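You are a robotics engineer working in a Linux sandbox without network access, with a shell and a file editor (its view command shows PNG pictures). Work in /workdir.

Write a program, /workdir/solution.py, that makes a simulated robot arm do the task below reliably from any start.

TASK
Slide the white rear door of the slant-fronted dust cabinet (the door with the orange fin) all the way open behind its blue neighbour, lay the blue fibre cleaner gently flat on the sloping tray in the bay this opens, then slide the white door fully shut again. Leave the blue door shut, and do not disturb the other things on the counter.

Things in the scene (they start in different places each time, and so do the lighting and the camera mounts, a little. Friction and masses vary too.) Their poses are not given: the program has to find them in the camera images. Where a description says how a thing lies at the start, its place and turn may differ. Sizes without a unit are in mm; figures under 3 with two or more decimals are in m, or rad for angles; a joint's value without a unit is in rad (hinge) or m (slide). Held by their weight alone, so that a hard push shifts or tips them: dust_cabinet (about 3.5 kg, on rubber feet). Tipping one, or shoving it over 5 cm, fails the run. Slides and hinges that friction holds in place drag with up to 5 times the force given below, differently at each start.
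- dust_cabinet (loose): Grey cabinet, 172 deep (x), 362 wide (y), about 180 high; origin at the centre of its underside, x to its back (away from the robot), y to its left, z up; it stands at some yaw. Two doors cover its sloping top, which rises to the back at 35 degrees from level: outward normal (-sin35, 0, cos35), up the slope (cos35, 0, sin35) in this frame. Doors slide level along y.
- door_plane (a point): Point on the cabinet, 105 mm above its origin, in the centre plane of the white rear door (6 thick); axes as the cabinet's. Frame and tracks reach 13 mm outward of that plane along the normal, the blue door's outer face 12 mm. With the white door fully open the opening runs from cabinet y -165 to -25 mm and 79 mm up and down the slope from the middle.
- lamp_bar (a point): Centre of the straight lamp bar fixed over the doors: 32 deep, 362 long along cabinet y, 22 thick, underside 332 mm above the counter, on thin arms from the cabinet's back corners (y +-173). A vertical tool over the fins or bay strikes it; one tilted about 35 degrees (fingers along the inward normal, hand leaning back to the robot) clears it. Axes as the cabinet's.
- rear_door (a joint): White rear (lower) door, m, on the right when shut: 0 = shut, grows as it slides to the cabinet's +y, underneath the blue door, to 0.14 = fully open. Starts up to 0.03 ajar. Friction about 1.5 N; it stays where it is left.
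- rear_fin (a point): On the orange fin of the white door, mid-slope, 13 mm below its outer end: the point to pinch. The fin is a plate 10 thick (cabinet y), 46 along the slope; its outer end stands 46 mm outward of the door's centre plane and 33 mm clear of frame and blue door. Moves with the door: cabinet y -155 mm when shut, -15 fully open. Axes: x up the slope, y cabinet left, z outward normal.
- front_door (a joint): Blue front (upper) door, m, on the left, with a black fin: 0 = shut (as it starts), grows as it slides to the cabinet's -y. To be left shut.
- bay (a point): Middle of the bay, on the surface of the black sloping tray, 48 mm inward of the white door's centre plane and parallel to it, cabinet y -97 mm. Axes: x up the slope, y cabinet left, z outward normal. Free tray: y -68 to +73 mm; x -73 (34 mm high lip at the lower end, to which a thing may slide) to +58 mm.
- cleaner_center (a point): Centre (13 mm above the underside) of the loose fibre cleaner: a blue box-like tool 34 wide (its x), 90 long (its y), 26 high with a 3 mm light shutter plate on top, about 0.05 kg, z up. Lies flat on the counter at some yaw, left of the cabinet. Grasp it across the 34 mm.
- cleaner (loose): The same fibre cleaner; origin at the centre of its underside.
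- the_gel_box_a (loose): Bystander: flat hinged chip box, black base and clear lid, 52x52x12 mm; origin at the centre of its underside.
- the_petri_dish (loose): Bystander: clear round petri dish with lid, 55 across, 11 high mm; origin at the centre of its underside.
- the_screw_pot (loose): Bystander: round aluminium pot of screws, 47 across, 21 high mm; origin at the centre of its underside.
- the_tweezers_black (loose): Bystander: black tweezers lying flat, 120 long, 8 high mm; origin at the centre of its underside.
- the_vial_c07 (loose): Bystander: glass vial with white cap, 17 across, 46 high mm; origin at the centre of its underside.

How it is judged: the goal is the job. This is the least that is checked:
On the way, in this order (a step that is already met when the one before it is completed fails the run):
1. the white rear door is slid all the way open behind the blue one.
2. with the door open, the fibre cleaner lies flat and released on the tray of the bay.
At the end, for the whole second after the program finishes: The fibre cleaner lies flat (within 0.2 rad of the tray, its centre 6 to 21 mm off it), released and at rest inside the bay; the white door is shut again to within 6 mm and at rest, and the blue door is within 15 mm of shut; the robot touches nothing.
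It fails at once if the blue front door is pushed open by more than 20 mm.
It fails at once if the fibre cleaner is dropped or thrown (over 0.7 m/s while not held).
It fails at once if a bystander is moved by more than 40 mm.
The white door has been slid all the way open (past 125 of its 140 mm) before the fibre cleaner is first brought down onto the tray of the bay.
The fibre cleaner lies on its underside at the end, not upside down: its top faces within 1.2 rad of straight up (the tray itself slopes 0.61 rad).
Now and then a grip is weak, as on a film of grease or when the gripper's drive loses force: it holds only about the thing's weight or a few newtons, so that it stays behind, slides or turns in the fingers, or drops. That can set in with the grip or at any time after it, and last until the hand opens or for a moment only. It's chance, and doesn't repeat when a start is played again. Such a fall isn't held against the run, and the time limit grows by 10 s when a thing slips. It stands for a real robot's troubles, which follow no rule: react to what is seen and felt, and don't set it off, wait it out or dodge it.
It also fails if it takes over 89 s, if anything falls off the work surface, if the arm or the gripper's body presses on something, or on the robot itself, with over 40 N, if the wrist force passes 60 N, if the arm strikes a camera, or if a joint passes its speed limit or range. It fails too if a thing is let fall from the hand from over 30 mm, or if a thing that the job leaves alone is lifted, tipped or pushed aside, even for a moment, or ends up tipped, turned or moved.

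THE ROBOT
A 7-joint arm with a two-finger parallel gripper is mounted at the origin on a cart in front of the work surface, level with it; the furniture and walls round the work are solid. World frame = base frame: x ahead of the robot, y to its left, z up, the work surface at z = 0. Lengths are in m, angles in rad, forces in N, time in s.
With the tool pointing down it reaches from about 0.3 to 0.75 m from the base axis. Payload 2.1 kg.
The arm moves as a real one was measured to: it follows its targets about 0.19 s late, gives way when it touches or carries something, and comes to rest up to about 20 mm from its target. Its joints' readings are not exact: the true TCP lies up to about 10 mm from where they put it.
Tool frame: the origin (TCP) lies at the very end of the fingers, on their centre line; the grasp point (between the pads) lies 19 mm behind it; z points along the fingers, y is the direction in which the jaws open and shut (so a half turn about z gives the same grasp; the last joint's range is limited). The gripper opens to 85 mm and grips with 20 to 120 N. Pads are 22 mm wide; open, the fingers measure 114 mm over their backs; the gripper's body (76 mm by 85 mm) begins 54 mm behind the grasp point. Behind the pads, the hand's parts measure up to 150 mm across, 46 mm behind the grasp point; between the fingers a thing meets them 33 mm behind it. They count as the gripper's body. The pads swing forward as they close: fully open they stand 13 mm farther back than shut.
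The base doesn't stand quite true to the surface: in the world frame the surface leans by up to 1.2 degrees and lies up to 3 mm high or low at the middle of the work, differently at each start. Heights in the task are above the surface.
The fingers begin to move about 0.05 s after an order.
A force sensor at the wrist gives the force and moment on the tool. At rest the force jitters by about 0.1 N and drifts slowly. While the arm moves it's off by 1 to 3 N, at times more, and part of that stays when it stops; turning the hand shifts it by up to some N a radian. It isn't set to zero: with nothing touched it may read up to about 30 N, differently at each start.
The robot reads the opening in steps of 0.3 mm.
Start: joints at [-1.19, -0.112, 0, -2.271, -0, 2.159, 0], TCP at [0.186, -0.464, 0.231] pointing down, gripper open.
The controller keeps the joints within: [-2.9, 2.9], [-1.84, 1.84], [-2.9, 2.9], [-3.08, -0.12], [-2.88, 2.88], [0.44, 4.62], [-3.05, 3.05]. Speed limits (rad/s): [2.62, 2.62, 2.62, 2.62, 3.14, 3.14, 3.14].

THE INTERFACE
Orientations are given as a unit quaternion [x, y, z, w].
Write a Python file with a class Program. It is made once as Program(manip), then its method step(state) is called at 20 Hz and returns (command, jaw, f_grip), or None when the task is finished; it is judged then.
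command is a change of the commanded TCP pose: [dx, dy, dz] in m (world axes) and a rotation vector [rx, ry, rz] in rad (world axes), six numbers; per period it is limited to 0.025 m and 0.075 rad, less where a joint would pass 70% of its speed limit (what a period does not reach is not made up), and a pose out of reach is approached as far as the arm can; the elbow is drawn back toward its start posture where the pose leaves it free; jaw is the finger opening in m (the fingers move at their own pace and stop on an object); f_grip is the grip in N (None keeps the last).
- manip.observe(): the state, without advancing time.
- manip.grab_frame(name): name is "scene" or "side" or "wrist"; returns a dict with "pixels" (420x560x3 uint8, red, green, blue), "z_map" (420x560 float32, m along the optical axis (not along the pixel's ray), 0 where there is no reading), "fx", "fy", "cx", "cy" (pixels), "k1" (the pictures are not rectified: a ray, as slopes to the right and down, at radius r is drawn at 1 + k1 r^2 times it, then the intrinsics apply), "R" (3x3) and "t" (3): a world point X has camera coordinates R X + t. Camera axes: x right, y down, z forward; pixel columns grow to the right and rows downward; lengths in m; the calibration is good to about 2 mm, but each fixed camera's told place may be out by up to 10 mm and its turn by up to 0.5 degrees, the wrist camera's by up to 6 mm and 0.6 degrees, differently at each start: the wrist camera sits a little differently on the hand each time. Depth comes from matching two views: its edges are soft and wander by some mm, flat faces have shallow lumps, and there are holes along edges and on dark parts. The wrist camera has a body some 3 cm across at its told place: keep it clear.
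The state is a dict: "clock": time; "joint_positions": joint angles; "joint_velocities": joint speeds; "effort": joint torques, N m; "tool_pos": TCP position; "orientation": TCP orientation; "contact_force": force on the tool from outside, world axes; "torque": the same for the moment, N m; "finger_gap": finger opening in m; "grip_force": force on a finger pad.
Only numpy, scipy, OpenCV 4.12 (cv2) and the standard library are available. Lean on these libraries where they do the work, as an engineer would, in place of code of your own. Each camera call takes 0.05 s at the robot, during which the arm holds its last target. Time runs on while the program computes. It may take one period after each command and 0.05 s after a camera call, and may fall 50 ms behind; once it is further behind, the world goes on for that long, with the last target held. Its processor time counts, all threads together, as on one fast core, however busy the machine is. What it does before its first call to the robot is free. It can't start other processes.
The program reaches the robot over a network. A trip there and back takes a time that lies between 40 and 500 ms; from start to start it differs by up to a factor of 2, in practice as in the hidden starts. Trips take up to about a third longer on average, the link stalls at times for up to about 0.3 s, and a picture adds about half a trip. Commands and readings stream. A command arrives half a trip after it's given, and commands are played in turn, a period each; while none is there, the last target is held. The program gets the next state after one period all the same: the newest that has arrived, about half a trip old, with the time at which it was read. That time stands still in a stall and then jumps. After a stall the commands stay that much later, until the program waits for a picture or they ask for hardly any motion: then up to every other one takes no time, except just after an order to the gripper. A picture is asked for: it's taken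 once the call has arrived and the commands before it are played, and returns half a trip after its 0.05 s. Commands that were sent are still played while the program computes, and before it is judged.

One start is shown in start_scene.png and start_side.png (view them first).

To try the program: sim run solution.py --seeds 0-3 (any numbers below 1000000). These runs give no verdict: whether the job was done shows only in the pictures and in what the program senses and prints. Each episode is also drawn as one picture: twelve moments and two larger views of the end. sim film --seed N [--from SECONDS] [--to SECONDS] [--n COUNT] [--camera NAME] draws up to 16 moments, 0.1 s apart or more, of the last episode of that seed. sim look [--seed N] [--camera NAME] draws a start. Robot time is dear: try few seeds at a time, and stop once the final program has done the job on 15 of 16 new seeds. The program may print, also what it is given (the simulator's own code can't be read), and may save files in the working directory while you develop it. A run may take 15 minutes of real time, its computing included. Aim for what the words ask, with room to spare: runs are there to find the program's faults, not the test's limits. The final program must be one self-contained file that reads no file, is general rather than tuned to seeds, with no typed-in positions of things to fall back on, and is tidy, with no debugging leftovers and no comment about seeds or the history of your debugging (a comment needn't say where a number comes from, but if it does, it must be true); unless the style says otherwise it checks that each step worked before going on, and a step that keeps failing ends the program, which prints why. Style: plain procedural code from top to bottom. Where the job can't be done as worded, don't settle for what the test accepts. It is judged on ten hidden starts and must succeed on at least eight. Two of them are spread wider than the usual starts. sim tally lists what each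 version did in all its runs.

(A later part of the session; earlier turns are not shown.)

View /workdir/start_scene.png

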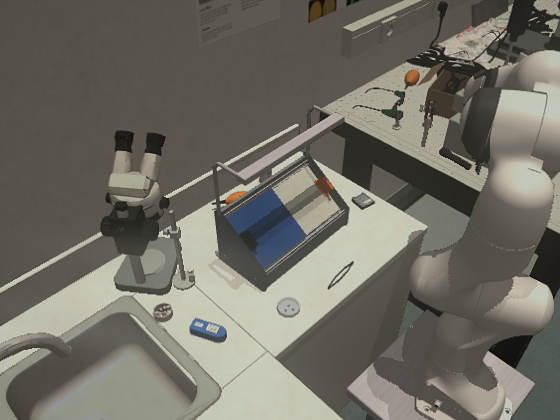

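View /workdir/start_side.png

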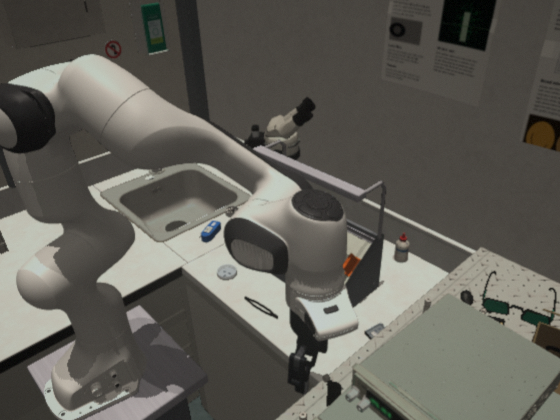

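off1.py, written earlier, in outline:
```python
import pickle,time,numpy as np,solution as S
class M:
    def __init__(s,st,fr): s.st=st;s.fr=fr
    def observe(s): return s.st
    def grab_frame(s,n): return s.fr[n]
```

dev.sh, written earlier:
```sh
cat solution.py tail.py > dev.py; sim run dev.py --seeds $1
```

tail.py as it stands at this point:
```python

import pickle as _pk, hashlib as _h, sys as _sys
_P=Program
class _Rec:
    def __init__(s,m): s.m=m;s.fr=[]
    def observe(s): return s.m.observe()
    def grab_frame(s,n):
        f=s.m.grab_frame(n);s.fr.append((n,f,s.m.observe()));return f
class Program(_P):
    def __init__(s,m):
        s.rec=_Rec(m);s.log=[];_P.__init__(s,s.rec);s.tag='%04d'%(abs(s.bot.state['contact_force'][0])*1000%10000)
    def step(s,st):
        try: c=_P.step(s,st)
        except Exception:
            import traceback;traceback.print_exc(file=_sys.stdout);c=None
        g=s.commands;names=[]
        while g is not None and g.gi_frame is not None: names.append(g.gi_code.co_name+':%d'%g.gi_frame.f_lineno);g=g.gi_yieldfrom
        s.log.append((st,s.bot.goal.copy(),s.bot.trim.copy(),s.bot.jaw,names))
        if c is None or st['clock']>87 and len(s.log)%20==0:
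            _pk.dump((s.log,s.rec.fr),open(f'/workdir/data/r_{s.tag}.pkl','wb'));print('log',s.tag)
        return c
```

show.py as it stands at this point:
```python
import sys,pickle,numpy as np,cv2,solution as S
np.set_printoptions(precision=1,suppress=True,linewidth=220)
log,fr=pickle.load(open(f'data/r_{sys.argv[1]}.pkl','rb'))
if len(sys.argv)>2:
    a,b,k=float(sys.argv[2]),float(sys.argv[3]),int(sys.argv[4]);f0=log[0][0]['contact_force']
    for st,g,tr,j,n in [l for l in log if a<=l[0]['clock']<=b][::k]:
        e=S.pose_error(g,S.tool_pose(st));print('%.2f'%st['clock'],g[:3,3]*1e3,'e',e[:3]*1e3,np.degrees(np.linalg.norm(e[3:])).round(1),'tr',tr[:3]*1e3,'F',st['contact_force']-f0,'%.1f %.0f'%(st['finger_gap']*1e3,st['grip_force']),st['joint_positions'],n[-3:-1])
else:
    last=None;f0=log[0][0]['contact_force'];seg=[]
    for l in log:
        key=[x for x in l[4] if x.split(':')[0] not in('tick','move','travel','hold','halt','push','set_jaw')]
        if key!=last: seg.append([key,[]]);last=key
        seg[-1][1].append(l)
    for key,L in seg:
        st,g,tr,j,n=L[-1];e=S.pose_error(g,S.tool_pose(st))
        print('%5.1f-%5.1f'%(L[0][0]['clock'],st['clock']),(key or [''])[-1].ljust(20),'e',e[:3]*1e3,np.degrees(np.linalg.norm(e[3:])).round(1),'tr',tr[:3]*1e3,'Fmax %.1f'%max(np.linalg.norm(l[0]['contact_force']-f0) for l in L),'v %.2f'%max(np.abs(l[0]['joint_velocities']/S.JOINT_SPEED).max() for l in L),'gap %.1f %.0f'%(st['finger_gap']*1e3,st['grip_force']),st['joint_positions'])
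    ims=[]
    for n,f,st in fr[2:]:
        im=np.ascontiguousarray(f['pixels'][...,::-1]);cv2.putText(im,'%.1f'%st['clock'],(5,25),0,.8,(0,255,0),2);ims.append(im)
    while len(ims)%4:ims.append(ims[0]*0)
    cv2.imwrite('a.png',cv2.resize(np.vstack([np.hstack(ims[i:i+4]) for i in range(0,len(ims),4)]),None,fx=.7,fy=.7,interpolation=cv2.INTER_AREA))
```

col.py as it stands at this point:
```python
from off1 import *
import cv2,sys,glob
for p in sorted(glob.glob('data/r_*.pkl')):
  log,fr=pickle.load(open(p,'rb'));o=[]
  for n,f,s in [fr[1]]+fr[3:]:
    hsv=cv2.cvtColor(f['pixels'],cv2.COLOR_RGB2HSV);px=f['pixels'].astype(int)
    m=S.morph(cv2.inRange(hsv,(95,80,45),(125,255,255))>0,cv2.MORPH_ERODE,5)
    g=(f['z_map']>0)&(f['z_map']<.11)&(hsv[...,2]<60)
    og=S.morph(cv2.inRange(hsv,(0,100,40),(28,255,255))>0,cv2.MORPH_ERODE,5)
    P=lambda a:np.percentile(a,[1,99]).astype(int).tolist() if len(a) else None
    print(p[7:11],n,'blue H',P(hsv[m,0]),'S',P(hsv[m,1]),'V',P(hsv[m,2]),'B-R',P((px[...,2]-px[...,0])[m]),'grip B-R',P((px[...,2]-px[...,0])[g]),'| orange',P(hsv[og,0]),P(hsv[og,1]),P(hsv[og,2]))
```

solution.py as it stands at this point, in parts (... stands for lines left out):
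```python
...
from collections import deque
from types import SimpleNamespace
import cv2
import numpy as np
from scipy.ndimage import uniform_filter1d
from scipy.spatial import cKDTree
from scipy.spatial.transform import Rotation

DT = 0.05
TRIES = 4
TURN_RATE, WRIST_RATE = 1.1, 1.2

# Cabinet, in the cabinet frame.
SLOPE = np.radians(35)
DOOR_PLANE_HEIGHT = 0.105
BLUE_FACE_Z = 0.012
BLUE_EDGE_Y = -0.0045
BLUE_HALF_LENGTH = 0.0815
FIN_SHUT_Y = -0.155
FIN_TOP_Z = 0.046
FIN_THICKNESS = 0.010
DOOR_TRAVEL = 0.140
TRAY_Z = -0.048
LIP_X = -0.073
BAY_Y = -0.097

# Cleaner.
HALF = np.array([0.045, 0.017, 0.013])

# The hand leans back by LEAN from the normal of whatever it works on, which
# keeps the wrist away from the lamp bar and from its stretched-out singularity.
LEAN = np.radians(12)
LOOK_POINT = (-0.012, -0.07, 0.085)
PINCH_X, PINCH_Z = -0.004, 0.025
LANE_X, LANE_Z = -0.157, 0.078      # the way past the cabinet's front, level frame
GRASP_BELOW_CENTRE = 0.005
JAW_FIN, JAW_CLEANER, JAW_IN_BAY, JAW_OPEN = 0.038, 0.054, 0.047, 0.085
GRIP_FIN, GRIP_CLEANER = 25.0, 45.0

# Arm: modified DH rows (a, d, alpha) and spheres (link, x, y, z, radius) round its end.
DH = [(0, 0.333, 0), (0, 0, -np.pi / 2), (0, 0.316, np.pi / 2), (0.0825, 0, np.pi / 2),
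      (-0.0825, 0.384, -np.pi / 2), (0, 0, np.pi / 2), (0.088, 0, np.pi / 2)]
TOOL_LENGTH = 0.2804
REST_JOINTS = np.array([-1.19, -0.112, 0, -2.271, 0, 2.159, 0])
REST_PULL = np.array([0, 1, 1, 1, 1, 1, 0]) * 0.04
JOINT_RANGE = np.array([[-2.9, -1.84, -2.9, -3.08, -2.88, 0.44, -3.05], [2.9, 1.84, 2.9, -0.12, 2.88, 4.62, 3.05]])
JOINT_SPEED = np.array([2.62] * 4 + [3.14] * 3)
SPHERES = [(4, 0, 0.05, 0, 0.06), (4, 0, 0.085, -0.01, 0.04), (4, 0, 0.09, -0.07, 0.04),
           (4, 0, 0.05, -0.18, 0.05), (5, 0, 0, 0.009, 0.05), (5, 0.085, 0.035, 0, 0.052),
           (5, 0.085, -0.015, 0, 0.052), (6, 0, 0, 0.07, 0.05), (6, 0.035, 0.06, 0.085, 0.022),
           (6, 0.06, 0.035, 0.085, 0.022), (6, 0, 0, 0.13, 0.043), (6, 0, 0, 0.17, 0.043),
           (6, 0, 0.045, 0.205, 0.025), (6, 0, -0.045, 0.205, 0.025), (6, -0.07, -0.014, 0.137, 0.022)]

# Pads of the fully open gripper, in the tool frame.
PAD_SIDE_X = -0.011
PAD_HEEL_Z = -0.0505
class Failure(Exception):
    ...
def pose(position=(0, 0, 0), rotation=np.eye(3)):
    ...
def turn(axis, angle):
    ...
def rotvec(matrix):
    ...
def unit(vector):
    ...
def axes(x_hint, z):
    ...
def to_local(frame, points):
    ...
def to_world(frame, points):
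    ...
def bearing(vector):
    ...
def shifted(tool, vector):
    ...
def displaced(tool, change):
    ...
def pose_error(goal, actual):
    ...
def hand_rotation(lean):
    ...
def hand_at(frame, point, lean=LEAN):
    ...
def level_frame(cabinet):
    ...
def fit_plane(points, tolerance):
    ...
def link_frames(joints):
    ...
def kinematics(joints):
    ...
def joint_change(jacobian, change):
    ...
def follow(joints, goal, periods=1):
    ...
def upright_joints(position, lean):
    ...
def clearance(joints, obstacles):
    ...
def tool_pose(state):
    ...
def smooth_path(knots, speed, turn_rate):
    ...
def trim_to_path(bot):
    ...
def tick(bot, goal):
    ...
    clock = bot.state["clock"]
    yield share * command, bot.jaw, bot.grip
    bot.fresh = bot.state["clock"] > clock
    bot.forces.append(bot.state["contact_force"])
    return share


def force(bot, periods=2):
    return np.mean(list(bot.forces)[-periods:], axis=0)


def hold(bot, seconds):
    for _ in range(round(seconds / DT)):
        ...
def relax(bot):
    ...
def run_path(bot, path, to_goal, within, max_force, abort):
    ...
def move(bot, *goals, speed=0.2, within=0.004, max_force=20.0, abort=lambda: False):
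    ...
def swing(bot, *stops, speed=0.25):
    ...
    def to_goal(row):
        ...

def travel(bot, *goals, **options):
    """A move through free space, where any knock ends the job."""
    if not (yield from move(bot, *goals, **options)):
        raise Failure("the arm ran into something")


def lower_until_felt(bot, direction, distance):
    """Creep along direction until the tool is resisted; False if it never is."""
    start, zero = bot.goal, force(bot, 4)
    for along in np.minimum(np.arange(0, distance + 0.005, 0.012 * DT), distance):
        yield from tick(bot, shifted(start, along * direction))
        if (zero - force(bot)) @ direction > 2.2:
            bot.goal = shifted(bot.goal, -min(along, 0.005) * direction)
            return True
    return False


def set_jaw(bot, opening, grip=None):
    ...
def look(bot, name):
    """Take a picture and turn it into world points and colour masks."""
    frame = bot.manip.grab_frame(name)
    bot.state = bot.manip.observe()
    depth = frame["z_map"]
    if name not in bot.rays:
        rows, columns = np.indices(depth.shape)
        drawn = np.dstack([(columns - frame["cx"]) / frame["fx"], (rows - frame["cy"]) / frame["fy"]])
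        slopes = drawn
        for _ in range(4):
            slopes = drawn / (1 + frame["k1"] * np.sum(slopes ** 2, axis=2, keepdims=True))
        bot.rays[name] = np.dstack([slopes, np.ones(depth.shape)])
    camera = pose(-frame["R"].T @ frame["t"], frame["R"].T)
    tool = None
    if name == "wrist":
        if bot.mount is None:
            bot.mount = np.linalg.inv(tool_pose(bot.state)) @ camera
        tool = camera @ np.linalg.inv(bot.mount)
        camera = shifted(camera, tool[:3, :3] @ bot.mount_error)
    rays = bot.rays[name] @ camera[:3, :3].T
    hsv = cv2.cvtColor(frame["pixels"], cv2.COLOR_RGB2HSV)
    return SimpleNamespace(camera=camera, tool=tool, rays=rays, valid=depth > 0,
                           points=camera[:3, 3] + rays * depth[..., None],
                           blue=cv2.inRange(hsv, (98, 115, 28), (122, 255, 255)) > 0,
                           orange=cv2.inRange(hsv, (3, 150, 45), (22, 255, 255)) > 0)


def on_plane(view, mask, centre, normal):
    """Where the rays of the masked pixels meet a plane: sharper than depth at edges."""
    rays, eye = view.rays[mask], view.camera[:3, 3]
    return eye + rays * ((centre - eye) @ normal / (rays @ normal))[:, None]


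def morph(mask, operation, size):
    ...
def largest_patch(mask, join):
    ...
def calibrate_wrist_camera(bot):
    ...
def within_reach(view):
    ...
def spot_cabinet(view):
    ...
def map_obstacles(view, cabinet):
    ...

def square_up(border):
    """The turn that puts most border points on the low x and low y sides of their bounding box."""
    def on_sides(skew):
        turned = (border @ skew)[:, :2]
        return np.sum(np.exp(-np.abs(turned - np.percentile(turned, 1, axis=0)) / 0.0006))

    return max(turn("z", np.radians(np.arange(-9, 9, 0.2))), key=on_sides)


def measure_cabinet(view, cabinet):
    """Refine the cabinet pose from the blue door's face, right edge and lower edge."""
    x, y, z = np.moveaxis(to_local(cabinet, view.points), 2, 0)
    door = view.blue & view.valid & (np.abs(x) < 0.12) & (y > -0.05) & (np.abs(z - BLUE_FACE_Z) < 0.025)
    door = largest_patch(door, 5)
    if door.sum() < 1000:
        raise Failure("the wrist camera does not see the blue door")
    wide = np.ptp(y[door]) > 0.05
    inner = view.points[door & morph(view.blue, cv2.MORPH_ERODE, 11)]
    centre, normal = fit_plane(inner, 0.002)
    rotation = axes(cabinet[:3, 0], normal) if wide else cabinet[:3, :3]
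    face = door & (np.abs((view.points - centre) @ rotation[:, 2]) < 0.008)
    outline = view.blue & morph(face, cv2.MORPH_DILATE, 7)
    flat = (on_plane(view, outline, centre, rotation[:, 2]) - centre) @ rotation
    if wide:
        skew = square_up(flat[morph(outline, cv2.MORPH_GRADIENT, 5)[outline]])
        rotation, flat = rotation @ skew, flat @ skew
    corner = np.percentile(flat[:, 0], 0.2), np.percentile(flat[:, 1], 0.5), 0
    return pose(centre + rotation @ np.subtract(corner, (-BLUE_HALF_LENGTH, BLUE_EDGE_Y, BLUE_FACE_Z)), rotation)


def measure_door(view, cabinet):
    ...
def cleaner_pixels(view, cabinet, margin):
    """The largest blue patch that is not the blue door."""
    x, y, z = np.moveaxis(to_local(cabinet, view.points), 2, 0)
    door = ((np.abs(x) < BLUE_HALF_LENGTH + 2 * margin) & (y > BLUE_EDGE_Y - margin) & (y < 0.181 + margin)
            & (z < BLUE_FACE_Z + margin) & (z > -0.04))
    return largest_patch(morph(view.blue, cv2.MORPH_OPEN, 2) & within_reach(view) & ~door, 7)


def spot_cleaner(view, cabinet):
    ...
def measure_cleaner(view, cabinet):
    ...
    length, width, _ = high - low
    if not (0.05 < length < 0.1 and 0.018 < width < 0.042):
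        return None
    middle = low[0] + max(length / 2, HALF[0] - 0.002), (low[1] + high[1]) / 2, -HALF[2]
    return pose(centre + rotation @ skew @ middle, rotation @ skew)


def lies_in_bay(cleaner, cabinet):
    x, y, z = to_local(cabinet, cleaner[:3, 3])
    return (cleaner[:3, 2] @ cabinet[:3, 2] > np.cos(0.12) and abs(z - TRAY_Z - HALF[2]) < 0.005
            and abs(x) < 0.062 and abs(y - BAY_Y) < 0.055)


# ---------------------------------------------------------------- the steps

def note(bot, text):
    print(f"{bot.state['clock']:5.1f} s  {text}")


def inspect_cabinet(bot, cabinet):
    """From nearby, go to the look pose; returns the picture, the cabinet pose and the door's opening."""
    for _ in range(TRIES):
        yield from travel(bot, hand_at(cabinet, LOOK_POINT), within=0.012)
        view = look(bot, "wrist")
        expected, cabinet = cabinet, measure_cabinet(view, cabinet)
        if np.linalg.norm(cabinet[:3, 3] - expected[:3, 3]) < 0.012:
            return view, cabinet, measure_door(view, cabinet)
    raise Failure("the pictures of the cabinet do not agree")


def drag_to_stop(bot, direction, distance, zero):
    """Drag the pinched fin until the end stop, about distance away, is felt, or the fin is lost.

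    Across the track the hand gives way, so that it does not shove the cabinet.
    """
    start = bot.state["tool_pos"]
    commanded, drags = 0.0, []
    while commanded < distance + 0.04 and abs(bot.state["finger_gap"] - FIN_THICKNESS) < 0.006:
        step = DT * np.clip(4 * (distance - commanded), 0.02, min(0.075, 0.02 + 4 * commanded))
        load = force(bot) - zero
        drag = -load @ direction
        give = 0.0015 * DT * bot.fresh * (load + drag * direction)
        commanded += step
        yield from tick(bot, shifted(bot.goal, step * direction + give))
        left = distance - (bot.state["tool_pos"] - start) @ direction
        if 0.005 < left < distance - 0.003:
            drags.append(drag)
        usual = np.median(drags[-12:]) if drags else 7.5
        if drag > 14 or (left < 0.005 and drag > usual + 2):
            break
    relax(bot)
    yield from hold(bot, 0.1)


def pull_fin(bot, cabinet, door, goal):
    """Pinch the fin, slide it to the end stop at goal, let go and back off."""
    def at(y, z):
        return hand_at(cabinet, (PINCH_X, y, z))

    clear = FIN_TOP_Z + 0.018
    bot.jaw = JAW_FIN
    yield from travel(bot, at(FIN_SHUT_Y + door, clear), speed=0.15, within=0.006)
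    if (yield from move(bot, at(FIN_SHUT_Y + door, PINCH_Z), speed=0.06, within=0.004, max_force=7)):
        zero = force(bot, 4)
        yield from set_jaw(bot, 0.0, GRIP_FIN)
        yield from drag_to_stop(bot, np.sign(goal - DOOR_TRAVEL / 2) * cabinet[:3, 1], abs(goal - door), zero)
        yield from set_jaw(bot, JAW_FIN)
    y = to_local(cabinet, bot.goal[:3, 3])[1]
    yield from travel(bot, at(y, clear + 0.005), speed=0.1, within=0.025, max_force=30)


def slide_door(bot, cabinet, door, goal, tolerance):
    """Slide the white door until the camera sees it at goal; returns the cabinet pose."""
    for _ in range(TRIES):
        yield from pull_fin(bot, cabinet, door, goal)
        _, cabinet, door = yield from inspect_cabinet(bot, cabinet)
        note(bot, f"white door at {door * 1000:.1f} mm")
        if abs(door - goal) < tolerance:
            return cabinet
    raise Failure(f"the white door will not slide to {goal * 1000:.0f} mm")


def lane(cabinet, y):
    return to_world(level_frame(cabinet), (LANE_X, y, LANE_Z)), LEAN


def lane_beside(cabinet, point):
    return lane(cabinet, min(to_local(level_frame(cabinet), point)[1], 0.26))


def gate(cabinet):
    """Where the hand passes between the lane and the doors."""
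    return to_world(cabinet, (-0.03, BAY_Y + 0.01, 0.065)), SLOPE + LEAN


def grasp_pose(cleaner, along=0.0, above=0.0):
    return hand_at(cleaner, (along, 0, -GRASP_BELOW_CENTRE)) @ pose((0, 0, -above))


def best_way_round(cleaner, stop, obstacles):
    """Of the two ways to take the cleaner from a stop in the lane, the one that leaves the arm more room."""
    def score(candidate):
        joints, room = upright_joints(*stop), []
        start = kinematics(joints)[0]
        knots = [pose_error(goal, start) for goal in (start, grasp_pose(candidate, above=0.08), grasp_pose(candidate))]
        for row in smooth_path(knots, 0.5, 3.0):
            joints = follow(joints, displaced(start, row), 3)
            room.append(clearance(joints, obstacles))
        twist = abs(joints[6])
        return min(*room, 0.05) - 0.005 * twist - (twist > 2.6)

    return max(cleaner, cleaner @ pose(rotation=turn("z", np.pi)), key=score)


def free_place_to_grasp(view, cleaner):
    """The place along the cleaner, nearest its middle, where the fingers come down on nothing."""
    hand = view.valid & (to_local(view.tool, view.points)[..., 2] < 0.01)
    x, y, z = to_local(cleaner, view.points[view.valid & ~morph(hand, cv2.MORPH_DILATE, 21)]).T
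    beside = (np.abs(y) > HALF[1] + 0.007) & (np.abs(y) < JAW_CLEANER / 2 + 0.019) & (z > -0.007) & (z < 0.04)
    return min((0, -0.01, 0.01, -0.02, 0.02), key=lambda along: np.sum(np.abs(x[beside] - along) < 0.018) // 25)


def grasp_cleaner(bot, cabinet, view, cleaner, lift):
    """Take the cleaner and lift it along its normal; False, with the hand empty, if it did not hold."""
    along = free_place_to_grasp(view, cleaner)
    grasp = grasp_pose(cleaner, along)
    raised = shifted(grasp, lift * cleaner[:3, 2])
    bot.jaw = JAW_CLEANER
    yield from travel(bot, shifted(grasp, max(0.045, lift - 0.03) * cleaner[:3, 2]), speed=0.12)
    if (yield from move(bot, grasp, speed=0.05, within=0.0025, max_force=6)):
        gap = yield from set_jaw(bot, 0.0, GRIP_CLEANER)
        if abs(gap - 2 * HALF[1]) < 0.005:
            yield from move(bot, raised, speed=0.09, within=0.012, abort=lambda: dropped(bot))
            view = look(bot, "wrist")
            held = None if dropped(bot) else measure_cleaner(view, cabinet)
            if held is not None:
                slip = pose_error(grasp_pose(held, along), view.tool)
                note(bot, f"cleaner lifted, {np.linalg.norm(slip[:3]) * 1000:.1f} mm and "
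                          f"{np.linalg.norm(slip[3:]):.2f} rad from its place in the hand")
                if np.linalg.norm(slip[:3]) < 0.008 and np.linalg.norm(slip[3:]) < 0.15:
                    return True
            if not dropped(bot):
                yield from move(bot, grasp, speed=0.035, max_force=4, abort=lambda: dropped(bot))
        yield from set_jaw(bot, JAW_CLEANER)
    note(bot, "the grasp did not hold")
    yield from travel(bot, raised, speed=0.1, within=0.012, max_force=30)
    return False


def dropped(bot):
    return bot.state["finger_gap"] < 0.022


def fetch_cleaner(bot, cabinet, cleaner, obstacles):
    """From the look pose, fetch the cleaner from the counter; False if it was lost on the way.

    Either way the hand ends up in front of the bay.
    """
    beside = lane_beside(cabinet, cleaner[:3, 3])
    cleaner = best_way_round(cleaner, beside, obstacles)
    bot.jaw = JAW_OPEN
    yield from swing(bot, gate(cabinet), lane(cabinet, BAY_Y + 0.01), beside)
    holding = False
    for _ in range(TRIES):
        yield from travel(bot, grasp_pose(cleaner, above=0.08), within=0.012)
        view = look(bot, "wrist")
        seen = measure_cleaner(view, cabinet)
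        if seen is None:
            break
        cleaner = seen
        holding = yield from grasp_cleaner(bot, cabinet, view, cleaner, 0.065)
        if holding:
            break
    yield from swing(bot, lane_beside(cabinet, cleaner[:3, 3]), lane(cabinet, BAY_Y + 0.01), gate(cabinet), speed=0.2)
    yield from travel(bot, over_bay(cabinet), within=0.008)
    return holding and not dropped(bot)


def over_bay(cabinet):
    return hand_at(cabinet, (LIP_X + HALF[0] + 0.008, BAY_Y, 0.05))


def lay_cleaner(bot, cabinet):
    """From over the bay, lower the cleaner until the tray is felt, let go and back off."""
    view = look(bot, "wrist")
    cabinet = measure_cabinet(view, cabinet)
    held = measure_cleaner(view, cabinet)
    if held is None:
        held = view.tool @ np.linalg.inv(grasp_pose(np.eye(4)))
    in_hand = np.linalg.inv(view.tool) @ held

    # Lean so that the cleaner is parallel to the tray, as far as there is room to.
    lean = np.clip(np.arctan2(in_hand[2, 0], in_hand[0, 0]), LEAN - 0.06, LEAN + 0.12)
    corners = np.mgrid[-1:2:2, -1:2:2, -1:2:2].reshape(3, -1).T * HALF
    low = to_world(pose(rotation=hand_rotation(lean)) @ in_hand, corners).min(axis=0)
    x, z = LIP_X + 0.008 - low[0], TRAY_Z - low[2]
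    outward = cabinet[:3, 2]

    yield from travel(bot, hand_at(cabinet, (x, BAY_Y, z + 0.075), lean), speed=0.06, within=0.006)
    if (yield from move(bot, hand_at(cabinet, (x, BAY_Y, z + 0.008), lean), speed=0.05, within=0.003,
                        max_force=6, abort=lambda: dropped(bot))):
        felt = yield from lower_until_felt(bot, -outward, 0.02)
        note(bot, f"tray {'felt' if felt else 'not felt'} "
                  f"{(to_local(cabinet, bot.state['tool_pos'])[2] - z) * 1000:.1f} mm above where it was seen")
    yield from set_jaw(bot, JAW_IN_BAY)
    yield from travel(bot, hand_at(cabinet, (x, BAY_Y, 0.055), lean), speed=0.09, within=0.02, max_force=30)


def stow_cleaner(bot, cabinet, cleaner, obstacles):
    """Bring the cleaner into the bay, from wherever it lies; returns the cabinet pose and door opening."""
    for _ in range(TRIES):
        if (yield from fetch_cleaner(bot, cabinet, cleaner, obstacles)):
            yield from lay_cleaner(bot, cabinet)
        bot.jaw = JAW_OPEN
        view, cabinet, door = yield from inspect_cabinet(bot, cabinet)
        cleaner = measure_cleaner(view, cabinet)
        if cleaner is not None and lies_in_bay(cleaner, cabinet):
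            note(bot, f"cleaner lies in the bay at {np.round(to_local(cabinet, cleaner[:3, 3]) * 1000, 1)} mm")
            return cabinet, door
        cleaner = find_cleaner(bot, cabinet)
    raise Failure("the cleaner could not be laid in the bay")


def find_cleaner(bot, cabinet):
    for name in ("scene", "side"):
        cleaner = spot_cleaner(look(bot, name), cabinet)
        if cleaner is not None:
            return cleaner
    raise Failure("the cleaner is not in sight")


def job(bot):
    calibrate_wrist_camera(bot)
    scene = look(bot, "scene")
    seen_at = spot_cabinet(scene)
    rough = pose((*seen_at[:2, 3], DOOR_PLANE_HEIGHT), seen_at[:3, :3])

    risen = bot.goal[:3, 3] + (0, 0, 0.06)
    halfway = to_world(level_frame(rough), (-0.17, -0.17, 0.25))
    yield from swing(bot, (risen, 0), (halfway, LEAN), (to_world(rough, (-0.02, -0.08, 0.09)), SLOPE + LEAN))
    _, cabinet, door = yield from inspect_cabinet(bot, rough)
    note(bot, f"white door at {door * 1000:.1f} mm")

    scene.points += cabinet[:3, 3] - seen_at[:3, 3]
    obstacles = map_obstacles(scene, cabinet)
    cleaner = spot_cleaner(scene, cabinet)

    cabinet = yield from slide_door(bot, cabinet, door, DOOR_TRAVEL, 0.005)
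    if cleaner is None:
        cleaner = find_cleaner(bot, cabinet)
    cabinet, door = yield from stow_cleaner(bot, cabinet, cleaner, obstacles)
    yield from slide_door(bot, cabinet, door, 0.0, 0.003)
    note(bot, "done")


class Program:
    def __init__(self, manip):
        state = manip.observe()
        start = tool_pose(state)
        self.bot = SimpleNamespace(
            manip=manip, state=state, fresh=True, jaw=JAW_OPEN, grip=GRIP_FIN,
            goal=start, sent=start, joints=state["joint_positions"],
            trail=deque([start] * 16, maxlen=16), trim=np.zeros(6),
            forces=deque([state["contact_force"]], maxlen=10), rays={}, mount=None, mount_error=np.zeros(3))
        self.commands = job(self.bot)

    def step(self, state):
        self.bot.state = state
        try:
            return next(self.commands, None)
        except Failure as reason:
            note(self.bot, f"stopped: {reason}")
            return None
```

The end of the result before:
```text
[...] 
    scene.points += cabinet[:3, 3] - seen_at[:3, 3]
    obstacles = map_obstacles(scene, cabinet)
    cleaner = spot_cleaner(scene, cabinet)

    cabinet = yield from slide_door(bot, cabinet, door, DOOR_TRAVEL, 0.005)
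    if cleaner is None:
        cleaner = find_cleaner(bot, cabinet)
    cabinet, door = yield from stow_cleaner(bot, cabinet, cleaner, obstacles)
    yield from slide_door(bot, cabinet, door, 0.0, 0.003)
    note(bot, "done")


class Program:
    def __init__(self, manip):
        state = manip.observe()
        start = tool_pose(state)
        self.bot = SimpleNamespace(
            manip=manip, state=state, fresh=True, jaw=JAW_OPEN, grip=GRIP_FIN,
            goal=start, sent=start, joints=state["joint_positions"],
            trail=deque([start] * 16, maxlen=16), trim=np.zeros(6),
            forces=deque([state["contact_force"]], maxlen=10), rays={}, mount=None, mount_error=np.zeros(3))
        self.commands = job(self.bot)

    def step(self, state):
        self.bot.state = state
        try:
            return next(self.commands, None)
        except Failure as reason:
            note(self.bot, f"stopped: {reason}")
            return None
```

```bash
cd /workdir; python3 - <<'E'
s=open('solution.py').read()
a=s.index('def note(');b=s.index('class Program')
s=s[:a]+'''def note(bot, text):
    print(f"{bot.state['clock']:5.1f} s  {text}")


def inspect_cabinet(bot, cabinet):
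    """From nearby, go to the look pose; returns the picture, the cabinet pose and the door's opening."""
    for _ in range(TRIES):
        yield from travel(bot, hand_at(cabinet, LOOK_POINT), within=0.012)
        view = look(bot, "wrist")
        expected, cabinet = cabinet, measure_cabinet(view, cabinet)
        if np.linalg.norm(cabinet[:3, 3] - expected[:3, 3]) < 0.012:
            return view, cabinet, measure_door(view, cabinet)
    raise Failure("the pictures of the cabinet do not agree")


def drag_to_stop(bot, direction, distance, zero):
    """Drag the pinched fin until the end stop, about distance away, is felt, or the fin is lost.

    Across the track the hand gives way, so that it does not shove the cabinet.
    """
    start = bot.state["tool_pos"]
    commanded, drags = 0.0, []
    while commanded < distance + 0.04 and 0.005 < bot.state["finger_gap"] < 0.02:
        step = DT * np.clip(4 * (distance - commanded), 0.02, min(0.075, 0.02 + 4 * commanded))
        load = force(bot) - zero
        drag = -load @ direction
        give = 0.0015 * DT * bot.fresh * (load + drag * direction)
        commanded += step
        yield from tick(bot, shifted(bot.goal, step * direction + give))
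        left = distance - (bot.state["tool_pos"] - start) @ direction
        if 0.005 < left < distance - 0.003:
            drags.append(drag)
        usual = np.median(drags[-12:]) if drags else MOST_DOOR_DRAG
        if drag > 14 or (left < 0.005 and drag > usual + 2):
            break
    relax(bot)
    yield from hold(bot, 0.3)


def pull_fin(bot, cabinet, door, goal):
    """Pinch the fin, slide it to the end stop at goal, let go and back off."""
    def at(y, z):
        return hand_at(cabinet, (PINCH_X, y, z))

    clear = FIN_TOP_Z + 0.018
    bot.jaw = JAW_FIN
    yield from travel(bot, at(FIN_SHUT_Y + door, clear), speed=0.15, within=0.006)
    if (yield from move(bot, at(FIN_SHUT_Y + door, PINCH_Z), speed=0.06, max_force=7)):
        zero = force(bot, 4)
        yield from set_jaw(bot, 0.0, GRIP_FIN)
        yield from drag_to_stop(bot, np.sign(goal - DOOR_TRAVEL / 2) * cabinet[:3, 1], abs(goal - door), zero)
        yield from set_jaw(bot, JAW_FIN)
    y = to_local(cabinet, bot.goal[:3, 3])[1]
    yield from travel(bot, at(y, clear + 0.008), speed=0.1, within=0.022, max_force=30)


def slide_door(bot, cabinet, door, goal):
    """Slide the white door until the camera sees it at goal; returns the cabinet pose."""
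    for _ in range(TRIES):
        yield from pull_fin(bot, cabinet, door, goal)
        _, cabinet, door = yield from inspect_cabinet(bot, cabinet)
        note(bot, f"white door at {door * 1000:.1f} mm")
        if abs(door - goal) < 0.0035:
            return cabinet
    raise Failure(f"the white door will not slide to {goal * 1000:.0f} mm")


def lane(cabinet, y):
    """A stop on the low way past the cabinet's front."""
    return to_world(level_frame(cabinet), (LANE_X, y, LANE_Z)), LEAN


def lane_beside(cabinet, cleaner):
    return lane(cabinet, min(to_local(level_frame(cabinet), cleaner[:3, 3])[1], LANE_END_Y))


def gate(cabinet):
    """The stop between the lane and the doors."""
    return to_world(cabinet, GATE_POINT), SLOPE + LEAN


def grasp_pose(cleaner, along=0.0, lean=LEAN):
    return hand_at(cleaner, (along, 0, -GRASP_BELOW_CENTRE), lean)


def hover_pose(cleaner):
    return grasp_pose(cleaner) @ pose((0, 0, -0.08))


def dropped(bot):
    return bot.state["finger_gap"] < 0.022


def best_way_round(cleaner, stop, obstacles):
    """Of the two ways to take the cleaner from a stop in the lane, the one that leaves the arm more room."""
    def score(candidate):
        joints, room = upright_joints(*stop), []
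        start = kinematics(joints)[0]
        knots = [pose_error(goal, start) for goal in (start, hover_pose(candidate), grasp_pose(candidate))]
        for row in smooth_path(knots, 0.5, 3.0):
            joints = follow(joints, displaced(start, row), 3)
            room.append(clearance(joints, obstacles))
        twist = abs(joints[6])
        return min(*room, 0.05) - 0.005 * twist - (twist > 2.6)

    return max(cleaner, cleaner @ pose(rotation=turn("z", np.pi)), key=score)


def free_place_to_grasp(view, cleaner):
    """The place along the cleaner, nearest its middle, where the fingers come down on least."""
    hand = view.valid & (to_local(view.tool, view.points)[..., 2] < 0.01)
    x, y, z = to_local(cleaner, view.points[view.valid & ~morph(hand, cv2.MORPH_DILATE, 21)]).T
    beside = (np.abs(y) > HALF[1] + 0.007) & (np.abs(y) < JAW_CLEANER / 2 + 0.019) & (z > -0.007) & (z < 0.04)
    return min((0, -0.01, 0.01, -0.02, 0.02), key=lambda along: np.sum(np.abs(x[beside] - along) < 0.018) // 25)


def take(bot, grasp, outward, jaw):
    """Come down on the grasp pose, grip and lift; True if the fingers hold something then."""
    bot.jaw = jaw
    yield from travel(bot, shifted(grasp, 0.045 * outward), speed=0.12, within=0.005)
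    gripped = yield from move(bot, grasp, speed=0.05, within=0.0025, max_force=6)
    if gripped:
        gap = yield from set_jaw(bot, 0.0, GRIP_CLEANER)
        gripped = abs(gap - 2 * HALF[1]) < 0.005
        if not gripped:
            yield from set_jaw(bot, jaw)
    yield from travel(bot, shifted(grasp, 0.07 * outward), speed=0.09, within=0.014, max_force=30)
    return gripped and not dropped(bot)


def cleaner_in_hand(bot, cabinet):
    """The held cleaner's pose in the tool frame, or None if the camera cannot make it out."""
    view = look(bot, "wrist")
    held = measure_cleaner(view, cabinet)
    if held is None or np.linalg.norm(held[:3, 3] - view.tool[:3, 3]) > 0.05:
        return None
    return np.linalg.inv(view.tool) @ held


def set_down(bot, surface, in_hand, jaw):
    """Lower the held cleaner until the surface is felt, let go and back off.

    The surface frame's origin is where the cleaner's near end is to lie.
    Returns False, still holding the cleaner, if something is met on the way down.
    """
    if in_hand is None:
        in_hand = np.linalg.inv(grasp_pose(np.eye(4)))
    lean = np.clip(np.arctan2(in_hand[2, 0], in_hand[0, 0]), *LEAN_RANGE)
    corners = np.mgrid[-1:2:2, -1:2:2, -1:2:2].reshape(3, -1).T * HALF
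    low = to_world(pose(rotation=hand_rotation(lean)) @ in_hand, corners).min(axis=0)
    # Leaning far back, the gripper's body needs room behind it.
    down = hand_at(surface, (-low[0] + max(0.0, lean - LEAN - 0.05) * 0.12, 0, -low[2]), lean)
    outward, zero = surface[:3, 2], force(bot, 4)

    yield from move(bot, shifted(down, 0.035 * outward), shifted(down, 0.008 * outward),
                    speed=0.05, within=0.003, max_force=6, abort=lambda: dropped(bot))
    if not dropped(bot):
        if np.linalg.norm(force(bot, 4) - zero) < 3:
            zero = force(bot, 4)
        yield from lower_until_felt(bot, -outward, (bot.goal - down)[:3, 3] @ outward + 0.012, zero)
    height = (bot.state["tool_pos"] - down[:3, 3]) @ outward
    landed = height < 0.02 or dropped(bot)
    note(bot, f"cleaner {'lost' if dropped(bot) else 'met something'} {height * 1000:.1f} mm above its place")
    if landed:
        yield from set_jaw(bot, jaw)
    yield from travel(bot, shifted(down, 0.09 * outward), speed=0.09, within=0.022, max_force=30)
    return landed


def pick_from_counter(bot, cabinet, cleaner):
    """From nearby, pick the cleaner up with a sound grip; False if it is not where it was expected."""
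    for _ in range(TRIES):
        bot.jaw = JAW_OPEN
        yield from travel(bot, hover_pose(cleaner), within=0.012)
        view = look(bot, "wrist")
        cleaner = measure_cleaner(view, cabinet)
        if cleaner is None:
            return False
        if not is_face_up(view, cleaner):
            raise Failure("the cleaner lies on its side or back")
        along = free_place_to_grasp(view, cleaner)
        if not (yield from take(bot, grasp_pose(cleaner, along), cleaner[:3, 2], JAW_CLEANER)):
            note(bot, "the cleaner stayed behind")
            continue
        in_hand = cleaner_in_hand(bot, cabinet)
        if in_hand is not None:
            slip = pose_error(grasp_pose(in_hand, along), np.eye(4))
            note(bot, f"cleaner lifted; it sits {-slip[2] * -1000:.1f} mm and {slip[4]:.2f} rad off in the hand")
            if slip[2] < 0.007 and abs(slip[4]) < 0.12 and bot.state["grip_force"] > GRIP_CLEANER / 3:
                return True
        note(bot, "the grip is not sound")
        if not (yield from set_down(bot, cleaner @ pose(-HALF * (1, 0, 1)), in_hand, JAW_CLEANER)):
            return True
    raise Failure("the cleaner could not be picked up")


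def fetch_from_counter(bot, cabinet, cleaner, obstacles):
    """From the look pose, go for the cleaner and come back; True if it is in the hand then."""
    beside = lane_beside(cabinet, cleaner)
    cleaner = best_way_round(cleaner, beside, obstacles)
    yield from swing(bot, gate(cabinet), lane(cabinet, GATE_POINT[1]), beside)
    holding = yield from pick_from_counter(bot, cabinet, cleaner)
    yield from swing(bot, beside, lane(cabinet, GATE_POINT[1]), gate(cabinet), speed=0.2)
    return holding and not dropped(bot)


def pick_from_cabinet(bot, cabinet, view, cleaner):
    """From the look pose, pick up a cleaner that has come to lie askew in or on the cabinet."""
    if not is_face_up(view, cleaner):
        raise Failure("the cleaner lies on its side or back")
    askew = cabinet[:3, :3].T @ cleaner[:3, 0]
    if abs(askew[1]) > 0.7:
        raise Failure("the cleaner is stuck across the bay")
    pitch = np.arctan2(askew[2], askew[0])
    grasp = grasp_pose(cleaner, lean=np.clip(pitch + LEAN, *LEAN_RANGE) - pitch)
    return (yield from take(bot, grasp, cabinet[:3, 2], JAW_CLEANER))


def lay_in_bay(bot, cabinet):
    """From in front of the bay, lay the held cleaner on the tray, just above the lip."""
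    for attempt in range(TRIES):
        yield from travel(bot, hand_at(cabinet, OVER_BAY_POINT), within=0.008)
        if dropped(bot):
            return
        place = cabinet @ pose((LIP_X + 0.008 * (1 + attempt), BAY_Y, TRAY_Z))
        if (yield from set_down(bot, place, cleaner_in_hand(bot, cabinet), JAW_IN_BAY)):
            return
    raise Failure("something blocks the way into the bay")


def find_on_counter(bot, cabinet):
    for name in ("scene", "side"):
        cleaner = spot_cleaner(look(bot, name), cabinet)
        if cleaner is not None and not is_at_cabinet(cleaner, cabinet):
            return cleaner
    raise Failure("the cleaner is not in sight")


def stow_cleaner(bot, cabinet, cleaner, obstacles):
    """Bring the cleaner into the bay, wherever it may fall; returns the cabinet pose and the door's opening."""
    view = None
    for _ in range(TRIES):
        if cleaner is not None and is_at_cabinet(cleaner, cabinet):
            holding = yield from pick_from_cabinet(bot, cabinet, view, cleaner)
        else:
            cleaner = find_on_counter(bot, cabinet) if cleaner is None else cleaner
            holding = yield from fetch_from_counter(bot, cabinet, cleaner, obstacles)
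        if holding:
            yield from lay_in_bay(bot, cabinet)
        bot.jaw = JAW_OPEN
        view, cabinet, door = yield from inspect_cabinet(bot, cabinet)
        cleaner = measure_cleaner(view, cabinet)
        if cleaner is not None and is_flat_in_bay(cleaner, cabinet) and is_face_up(view, cleaner):
            note(bot, f"cleaner lies in the bay at {np.round(to_local(cabinet, cleaner[:3, 3]) * 1000, 1)} mm")
            return cabinet, door
        note(bot, "the cleaner does not lie in the bay")
    raise Failure("the cleaner could not be laid in the bay")


def job(bot):
    calibrate_wrist_camera(bot)
    scene = look(bot, "scene")
    seen_at = spot_cabinet(scene)
    rough = pose((*seen_at[:2, 3], DOOR_PLANE_HEIGHT), seen_at[:3, :3])

    risen = bot.goal[:3, 3] + (0, 0, 0.06)
    halfway = to_world(level_frame(rough), (-0.17, -0.17, 0.25))
    yield from swing(bot, (risen, 0), (halfway, LEAN), (to_world(rough, (-0.02, -0.08, 0.09)), SLOPE + LEAN))
    _, cabinet, door = yield from inspect_cabinet(bot, rough)
    note(bot, f"white door at {door * 1000:.1f} mm")

    # The close look at the cabinet also tells how far off the scene camera is.
    bot.scene_error = cabinet[:3, 3] - seen_at[:3, 3]
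    scene.points += bot.scene_error
    obstacles = map_obstacles(scene, cabinet)
    cleaner = spot_cleaner(scene, cabinet)

    cabinet = yield from slide_door(bot, cabinet, door, DOOR_TRAVEL)
    cabinet, door = yield from stow_cleaner(bot, cabinet, cleaner, obstacles)
    yield from slide_door(bot, cabinet, door, 0.0)
    note(bot, "done")


'''+s[b:]
s=s.replace("{-slip[2] * -1000:.1f}","{slip[2] * 1000:.1f}")
s=s.replace("rays={}, mount=None, mount_error=np.zeros(3))","\n            rays={}, mount=None, mount_error=np.zeros(3), scene_error=np.zeros(3))").replace("maxlen=10), \n","maxlen=10),\n")
s=s.replace('''        camera = shifted(camera, tool[:3, :3] @ bot.mount_error)
''','''        camera = shifted(camera, tool[:3, :3] @ bot.mount_error)
    elif name == "scene":
        camera = shifted(camera, bot.scene_error)
''')
s=s.replace('''    bot.state = bot.manip.observe()
    depth''','''    bot.state = bot.manip.observe()
    resync_model(bot)
    depth''')
s=s.replace('''def force(bot''','''def resync_model(bot):
    """With the arm nearly at rest, restart the predicted joints from the readings if they have strayed."""
    if np.max(np.abs(bot.joints - bot.state["joint_positions"])) > 0.2:
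        bot.joints = follow(bot.state["joint_positions"], bot.sent)


def force(bot''')
a=s.index('    hsv = cv2');b=s.index('def on_plane')
s=s[:a]+'''    pixels = frame["pixels"]
    hsv = cv2.cvtColor(pixels, cv2.COLOR_RGB2HSV)
    blue = (cv2.inRange(hsv, (95, 85, 0), (125, 255, 255)) > 0) & (pixels[..., 2] > pixels[..., 0] + 18.0)
    orange = cv2.inRange(hsv, (3, 110, 40), (30, 255, 255)) > 0
    return SimpleNamespace(camera=camera, tool=tool, rays=rays, valid=depth > 0, blue=blue, orange=orange,
                           points=camera[:3, 3] + rays * depth[..., None])


'''+s[b:]
a=s.index('    wide = ');b=s.index('    corner = np.percentile')
s=s[:a]+'''    centre, normal = fit_plane(view.points[door & morph(view.blue, cv2.MORPH_ERODE, 11)], 0.002)
    rotation = axes(cabinet[:3, 0], normal)
    face = door & (np.abs((view.points - centre) @ normal) < 0.008)
    outline = view.blue & morph(face, cv2.MORPH_DILATE, 7)
    flat = (on_plane(view, outline, centre, normal) - centre) @ rotation
    skew = square_up(flat[morph(outline, cv2.MORPH_GRADIENT, 5)[outline]])
    rotation, flat = rotation @ skew, flat @ skew
'''+s[b:]
s=s.replace("np.arange(-9, 9, 0.2)","np.arange(-12, 12, 0.25)")
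s=s.replace("    if door.sum() < 1000:","    if door.sum() < 4000:")
a=s.index('def lies_in_bay');b=s.index('# ---------------------------------------------------------------- the steps')
s=s[:a]+'''def is_face_up(view, cleaner):
    """Whether the upper face shows the light shutter plate."""
    x, y, z = to_local(cleaner, view.points[view.valid]).T
    face = (np.abs(x) < 0.038) & (np.abs(y) < 0.009) & (np.abs(z - HALF[2]) < 0.005)
    return np.sum(face & ~view.blue[view.valid]) > 0.2 * np.sum(face)


def is_at_cabinet(cleaner, cabinet):
    return np.all(np.abs(to_local(level_frame(cabinet), cleaner[:3, 3])[:2]) < CABINET_HALF)


def is_flat_in_bay(cleaner, cabinet):
    x, y, z = to_local(cabinet, cleaner[:3, 3])
    return (cleaner[:3, 2] @ cabinet[:3, 2] > np.cos(0.12) and abs(z - TRAY_Z - HALF[2]) < 0.005
            and abs(x) < 0.062 and abs(y - BAY_Y) < 0.055)


'''+s[b:]
s=s.replace('''def lower_until_felt(bot, direction, distance):
    """Creep along direction until the tool is resisted; False if it never is."""
    start, zero = bot.goal, force(bot, 4)
''','''def lower_until_felt(bot, direction, distance, zero):
    """Creep along direction until the tool is resisted, for distance at most."""
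    start = bot.goal
''').replace('''            bot.goal = shifted(bot.goal, -min(along, 0.005) * direction)
            return True
    return False
''','''            bot.goal = shifted(bot.goal, -min(along, 0.005) * direction)
            return
''')
a=s.index('DT = 0.05');b=s.index('# Arm: modified')
s=s[:a]+'''DT = 0.05
TRIES = 4
TURN_RATE, WRIST_RATE = 1.1, 1.2

# Cabinet, in the cabinet frame.
SLOPE = np.radians(35)
DOOR_PLANE_HEIGHT = 0.105
CABINET_HALF = (0.086, 0.181)
BLUE_FACE_Z = 0.012
BLUE_EDGE_Y = -0.0045
BLUE_HALF_LENGTH = 0.0815
FIN_SHUT_Y = -0.155
FIN_TOP_Z = 0.046
FIN_THICKNESS = 0.010
DOOR_TRAVEL = 0.140
MOST_DOOR_DRAG = 7.5
TRAY_Z = -0.048
LIP_X = -0.073
BAY_Y = -0.097

# Half the cleaner's length, width and height.
HALF = np.array([0.045, 0.017, 0.013])

# The hand leans back by LEAN from the normal of whatever it works on, which
# keeps the wrist away from the lamp bar.
LEAN = np.radians(12)
LEAN_RANGE = np.radians([0, 26])
GRASP_BELOW_CENTRE = 0.005
JAW_FIN, JAW_CLEANER, JAW_IN_BAY, JAW_OPEN = 0.038, 0.054, 0.047, 0.085
GRIP_FIN, GRIP_CLEANER = 25.0, 45.0

# Places for the tool, in the cabinet frame; the lane is in the cabinet's level frame.
LOOK_POINT = (-0.012, -0.07, 0.085)
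GATE_POINT = (-0.03, BAY_Y + 0.005, 0.06)
OVER_BAY_POINT = (0.0, BAY_Y, 0.035)
PINCH_X, PINCH_Z = -0.004, 0.025
LANE_X, LANE_Z, LANE_END_Y = -0.157, 0.078, 0.26

'''+s[b:]
s=s.replace("(y < 0.181 + margin)","(y < CABINET_HALF[1] + margin)")
open('solution.py','w').write(s)
t=open('tail.py').read()
t=t.replace("s.bot.jaw,names))","(s.bot.jaw,s.bot.joints.copy()),names))")
open('tail.py','w').write(t)
t=open('show.py').read()
t=t.replace("'set_jaw')]","'set_jaw','run_path','swing')]").replace("st['grip_force']),st['joint_positions'])\n    ims","st['grip_force']),st['joint_positions'],'dq %.2f'%np.abs(j[1]-st['joint_positions']).max())\n    ims")
open('show.py','w').write(t)
E
cat > off2.py <<'E'
from off1 import *
import sys,glob
for p in (sys.argv[1:] or sorted(glob.glob('data/r_*.pkl'))):
  log,fr=pickle.load(open(p,'rb'))
  m=M(log[0][0],{n:f for n,f,s in fr[:2]});b=S.Program(m).bot;S.calibrate_wrist_camera(b);v=S.look(b,'scene');c=S.spot_cabinet(v);print(p,*desc(c),*desc(S.spot_cleaner(v,c)))
  for n,f,s in fr[2:]:
    if n!='wrist':continue
    m.fr={n:f};v=S.look(b,n);o=[round(s['clock'],1)]
    if s['tool_pos'][1]<.05 and abs(s['finger_gap']-.033)>.002 and s['tool_pos'][2]>.14:c=S.measure_cabinet(v,c);o+=[*desc(c),'door',round(S.measure_door(v,c)*1e3,1)]
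    k=S.measure_cleaner(v,c)
    if k is not None:
        x,y,z=S.to_local(k,v.points[v.valid]).T;face=(np.abs(x)<.038)&(np.abs(y)<.009)&(np.abs(z-.013)<.005)
        e=S.pose_error(S.grasp_pose(np.linalg.inv(v.tool)@k),np.eye(4))
        o+=['cl',e[:3]*1e3,np.degrees(e[3:]),'pale %.2f'%(np.sum(face&~v.blue[v.valid])/face.sum()),S.free_place_to_grasp(v,k)]
    print('  ',*o)
E
python3 off2.py 2>&1 | grep -v -i warn
```

```text
  def desc(T): return T[:3,3]*1e3,np.degrees(S.bearing(T[:3,0])).round(1),np.degrees(np.arccos(T[2,2])).round(1)
data/r_0183.pkl [586.7 -77.7  91.6] -6.4 35.0 [505.7 274.6  -1. ] -109.7 0.0
   4.4 [588.  -89.7 109. ] -8.5 35.7 door 18.5
   5.3 [587.9 -89.8 109. ] -8.5 35.6 door 18.4
   13.7 [587.8 -89.7 109.1] -8.5 35.6 door 140.7
   18.5 cl [-0.9 10.6 74.6] [-0.4 -0.4  3.2] pale 0.56 0
   24.4 cl [-0.3 -0.4  0.5] [ 0.  -0.   0.2] pale 0.56 0
   29.6 cl [ 0.1 -0.5  0.5] [0.  0.  0.4] pale 0.56 0
   37.4 [587.6 -89.8 108.7] -8.5 35.6 door 140.5 cl [-38.1  27.7 119.3] [-1.1  0.6  0.1] pale 0.59 0
   48.3 [587.5 -90.1 108.4] -8.5 35.6 door 0.9
data/r_0627.pkl [620.9 -38.6  91.5] 12.4 35.0 [527.1 284.9  -6.5] 91.4 0.0
   7.4 [605.3 -40.7 107.2] 7.2 34.3 door 14.6
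   8.6 [605.2 -40.4 107.4] 7.2 34.3 door 14.2
   20.8 [605.3 -40.1 107.4] 6.9 34.3 door 140.5
   28.5 cl [ 16.9 -20.   69.1] [ 3.   3.  -1.5] pale 0.57 0
   34.7 cl [-1.8 -0.  -0.4] [-0.2  2.1  1.1] pale 0.55 0
   42.9 cl [-2.  -0.4 -0.4] [-0.1  2.   0. ] pale 0.56 0
   50.8 [604.9 -37.  105.6] 7.5 34.5 door 139.9 cl [-37.2  32.2 119.6] [ 1.2  4.  -3.8] pale 0.59 0
   65.1 [612.  -42.8 105.1] 9.6 34.4 door 0.2
data/r_0965.pkl [612.  -52.7 103.1] 0.9 35.0 [470.4 269.1  11.9] -143.2 0.0
   5.2 [599.4 -51.2 108.2] -4.6 35.4 door 25.1
   6.5 [599.5 -50.5 108.3] -4.6 35.4 door 25.0
   15.9 [599.6 -50.4 108.6] -4.9 35.5 door 140.9
   20.2 cl [14.7 17.4 77.3] [-2.   0.2  4.6] pale 0.57 0
   25.3 cl [-2.  -0.3  1.6] [0.2 0.2 0.2] pale 0.56 0
   29.5 cl [-2.1 -0.3  1.4] [0.4 0.1 0.5] pale 0.56 0
   36.7 [599.5 -50.4 108.1] -4.9 35.4 door 140.8 cl [-39.   28.3 117.7] [-0.1  0.3 -0.3] pale 0.58 0
   48.5 [599.5 -50.7 107.9] -4.9 35.4 door 0.4
data/r_2164.pkl [579.3 -87.3 106.6] 3.5 35.0 [493.8 263.8   8.1] 159.0 nan
   4.8 [574.8 -95.4 106.6] 0.4 36.7 door 23.7
   14.1 [574.8 -95.1 106.6] 0.4 36.7 door 141.1
   19.5 cl [ 17.2 -12.8  70.3] [1.5 0.8 0.9] pale 0.57 0
   24.1 cl [-3.1 -0.4  0.5] [ 0.5  0.  -0.1] pale 0.55 0
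   29.5 cl [-3.1 -0.4  0.4] [ 0.3 -0.1  0.4] pale 0.57 0
   36.7 [574.7 -95.2 106. ] 0.4 36.7 door 140.8 cl [-40.5  30.6 115.5] [-0.7  0.2  1. ] pale 0.58 0
   46.9 [574.4 -95.7 105.3] 0.4 36.6 door 1.6
data/r_5476.pkl [627.7 -70.8 107.6] -5.8 35.0 [424.6 196.7  14.2] 147.7 nan
   4.8 [630.8 -71.8 111.8] -7.3 35.2 door 14.1
   13.9 [631.  -71.6 112. ] -7.3 35.2 door 140.5
   18.5 cl [ 8.8 -0.6 82.5] [ 0.8 -0.   0.3] pale 0.57 0
   24.0 cl [-4.7 -0.1 -0.9] [-0.2  0.2 -0.2] pale 0.54 0
   29.2 cl [-4.9 -0.3 -1. ] [ 0.2  0.3 -0.3] pale 0.55 0
   36.3 [631.  -71.6 111.8] -7.3 35.2 door 140.8 cl [-38.1  29.4 118.6] [-1.4  0.5 -0.3] pale 0.59 0
   47.6 [631.  -72.  111.6] -7.3 35.2 door 0.0
```

```bash
cd /workdir; python3 - <<'E'
s=open('solution.py').read()
s=s.replace('''        bot.jaw = JAW_OPEN
        view, cabinet, door''','''        bot.jaw = JAW_IN_BAY
        view, cabinet, door''')
open('solution.py','w').write(s)
E
sh dev.sh 10-15 | grep -v drawn
```

```text
seed 10: ran (49.49 s, 0.47 s of it while the program computed)
  peaks (forces smoothed over 0.04 s; joint_speed as a share of its limit): {'wrist_N': 13.02, 'joint_speed': 0.47}
  printed:
      4.7 s  white door at 20.0 mm
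     14.9 s  white door at 140.9 mm
     25.6 s  cleaner lifted; it sits -0.7 mm and 0.01 rad off in the hand
     34.2 s  cleaner met something -0.2 mm above its place
     37.5 s  cleaner lies in the bay at [-27.7 -96.5 -35. ] mm
     48.0 s  white door at 0.8 mm
     48.0 s  done
    log 1593
seed 11: ran (49.23 s, 0.32 s of it while the program computed)
  peaks (forces smoothed over 0.04 s; joint_speed as a share of its limit): {'wrist_N': 12.91, 'joint_speed': 0.39}
  printed:
      5.0 s  white door at 7.4 mm
     15.1 s  white door at 140.6 mm
     25.0 s  cleaner lifted; it sits 3.4 mm and 0.00 rad off in the hand
     33.4 s  cleaner met something -0.2 mm above its place
     37.0 s  cleaner lies in the bay at [-27.2 -93.4 -35.2] mm
     47.8 s  white door at 1.3 mm
     47.8 s  done
    log 3559
seed 12: ran (49.11 s, 0.34 s of it while the program computed)
  peaks (forces smoothed over 0.04 s; joint_speed as a share of its limit): {'wrist_N': 14.74, 'joint_speed': 0.5}
  printed:
      4.7 s  white door at 28.6 mm
     14.0 s  white door at 140.7 mm
     23.5 s  cleaner lifted; it sits 0.8 mm and 0.01 rad off in the hand
     32.8 s  cleaner met something 0.4 mm above its place
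     36.2 s  cleaner lies in the bay at [-27.8 -95.9 -35.3] mm
     47.7 s  white door at 0.1 mm
     47.7 s  done
    log 2022
seed 13: ran (45.89 s, 0.37 s of it while the program computed)
  peaks (forces smoothed over 0.04 s; joint_speed as a share of its limit): {'wrist_N': 11.23, 'joint_speed': 0.42}
  printed:
      4.5 s  white door at 10.9 mm
     13.8 s  white door at 141.3 mm
     24.1 s  cleaner lifted; it sits -0.2 mm and 0.00 rad off in the hand
     31.6 s  cleaner met something -0.2 mm above its place
     34.5 s  cleaner lies in the bay at [-18.2 -94.4 -34.8] mm
     44.5 s  white door at 1.6 mm
     44.5 s  done
    log 1273
seed 14: ran (62.73 s, 0.33 s of it while the program computed)
  peaks (forces smoothed over 0.04 s; joint_speed as a share of its limit): {'wrist_N': 10.84, 'joint_speed': 0.52}
  printed:
      6.1 s  white door at 26.6 mm
     15.5 s  white door at 140.7 mm
     25.8 s  cleaner lifted; it sits 0.2 mm and -0.01 rad off in the hand
     25.8 s  the grip is not sound
     29.6 s  cleaner met something -0.7 mm above its place
     38.3 s  cleaner lifted; it sits -0.4 mm and 0.00 rad off in the hand
     47.2 s  cleaner met something -1.0 mm above its place
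     50.7 s  cleaner lies in the bay at [-28.1 -97.1 -34.7] mm
     61.3 s  white door at 1.8 mm
     61.3 s  done
    log 2950
seed 15: ran (51.42 s, 0.53 s of it while the program computed)
  peaks (forces smoothed over 0.04 s; joint_speed as a share of its limit): {'wrist_N': 13.48, 'joint_speed': 0.51}
  printed:
      5.9 s  white door at 10.1 mm
     17.6 s  white door at 140.9 mm
     27.1 s  cleaner lifted; it sits 2.0 mm and -0.00 rad off in the hand
     35.2 s  cleaner met something -0.1 mm above its place
     39.1 s  cleaner lies in the bay at [-27.7 -96.1 -35. ] mm
     50.0 s  white door at 1.3 mm
     50.0 s  done
    log 0950
6 run
```

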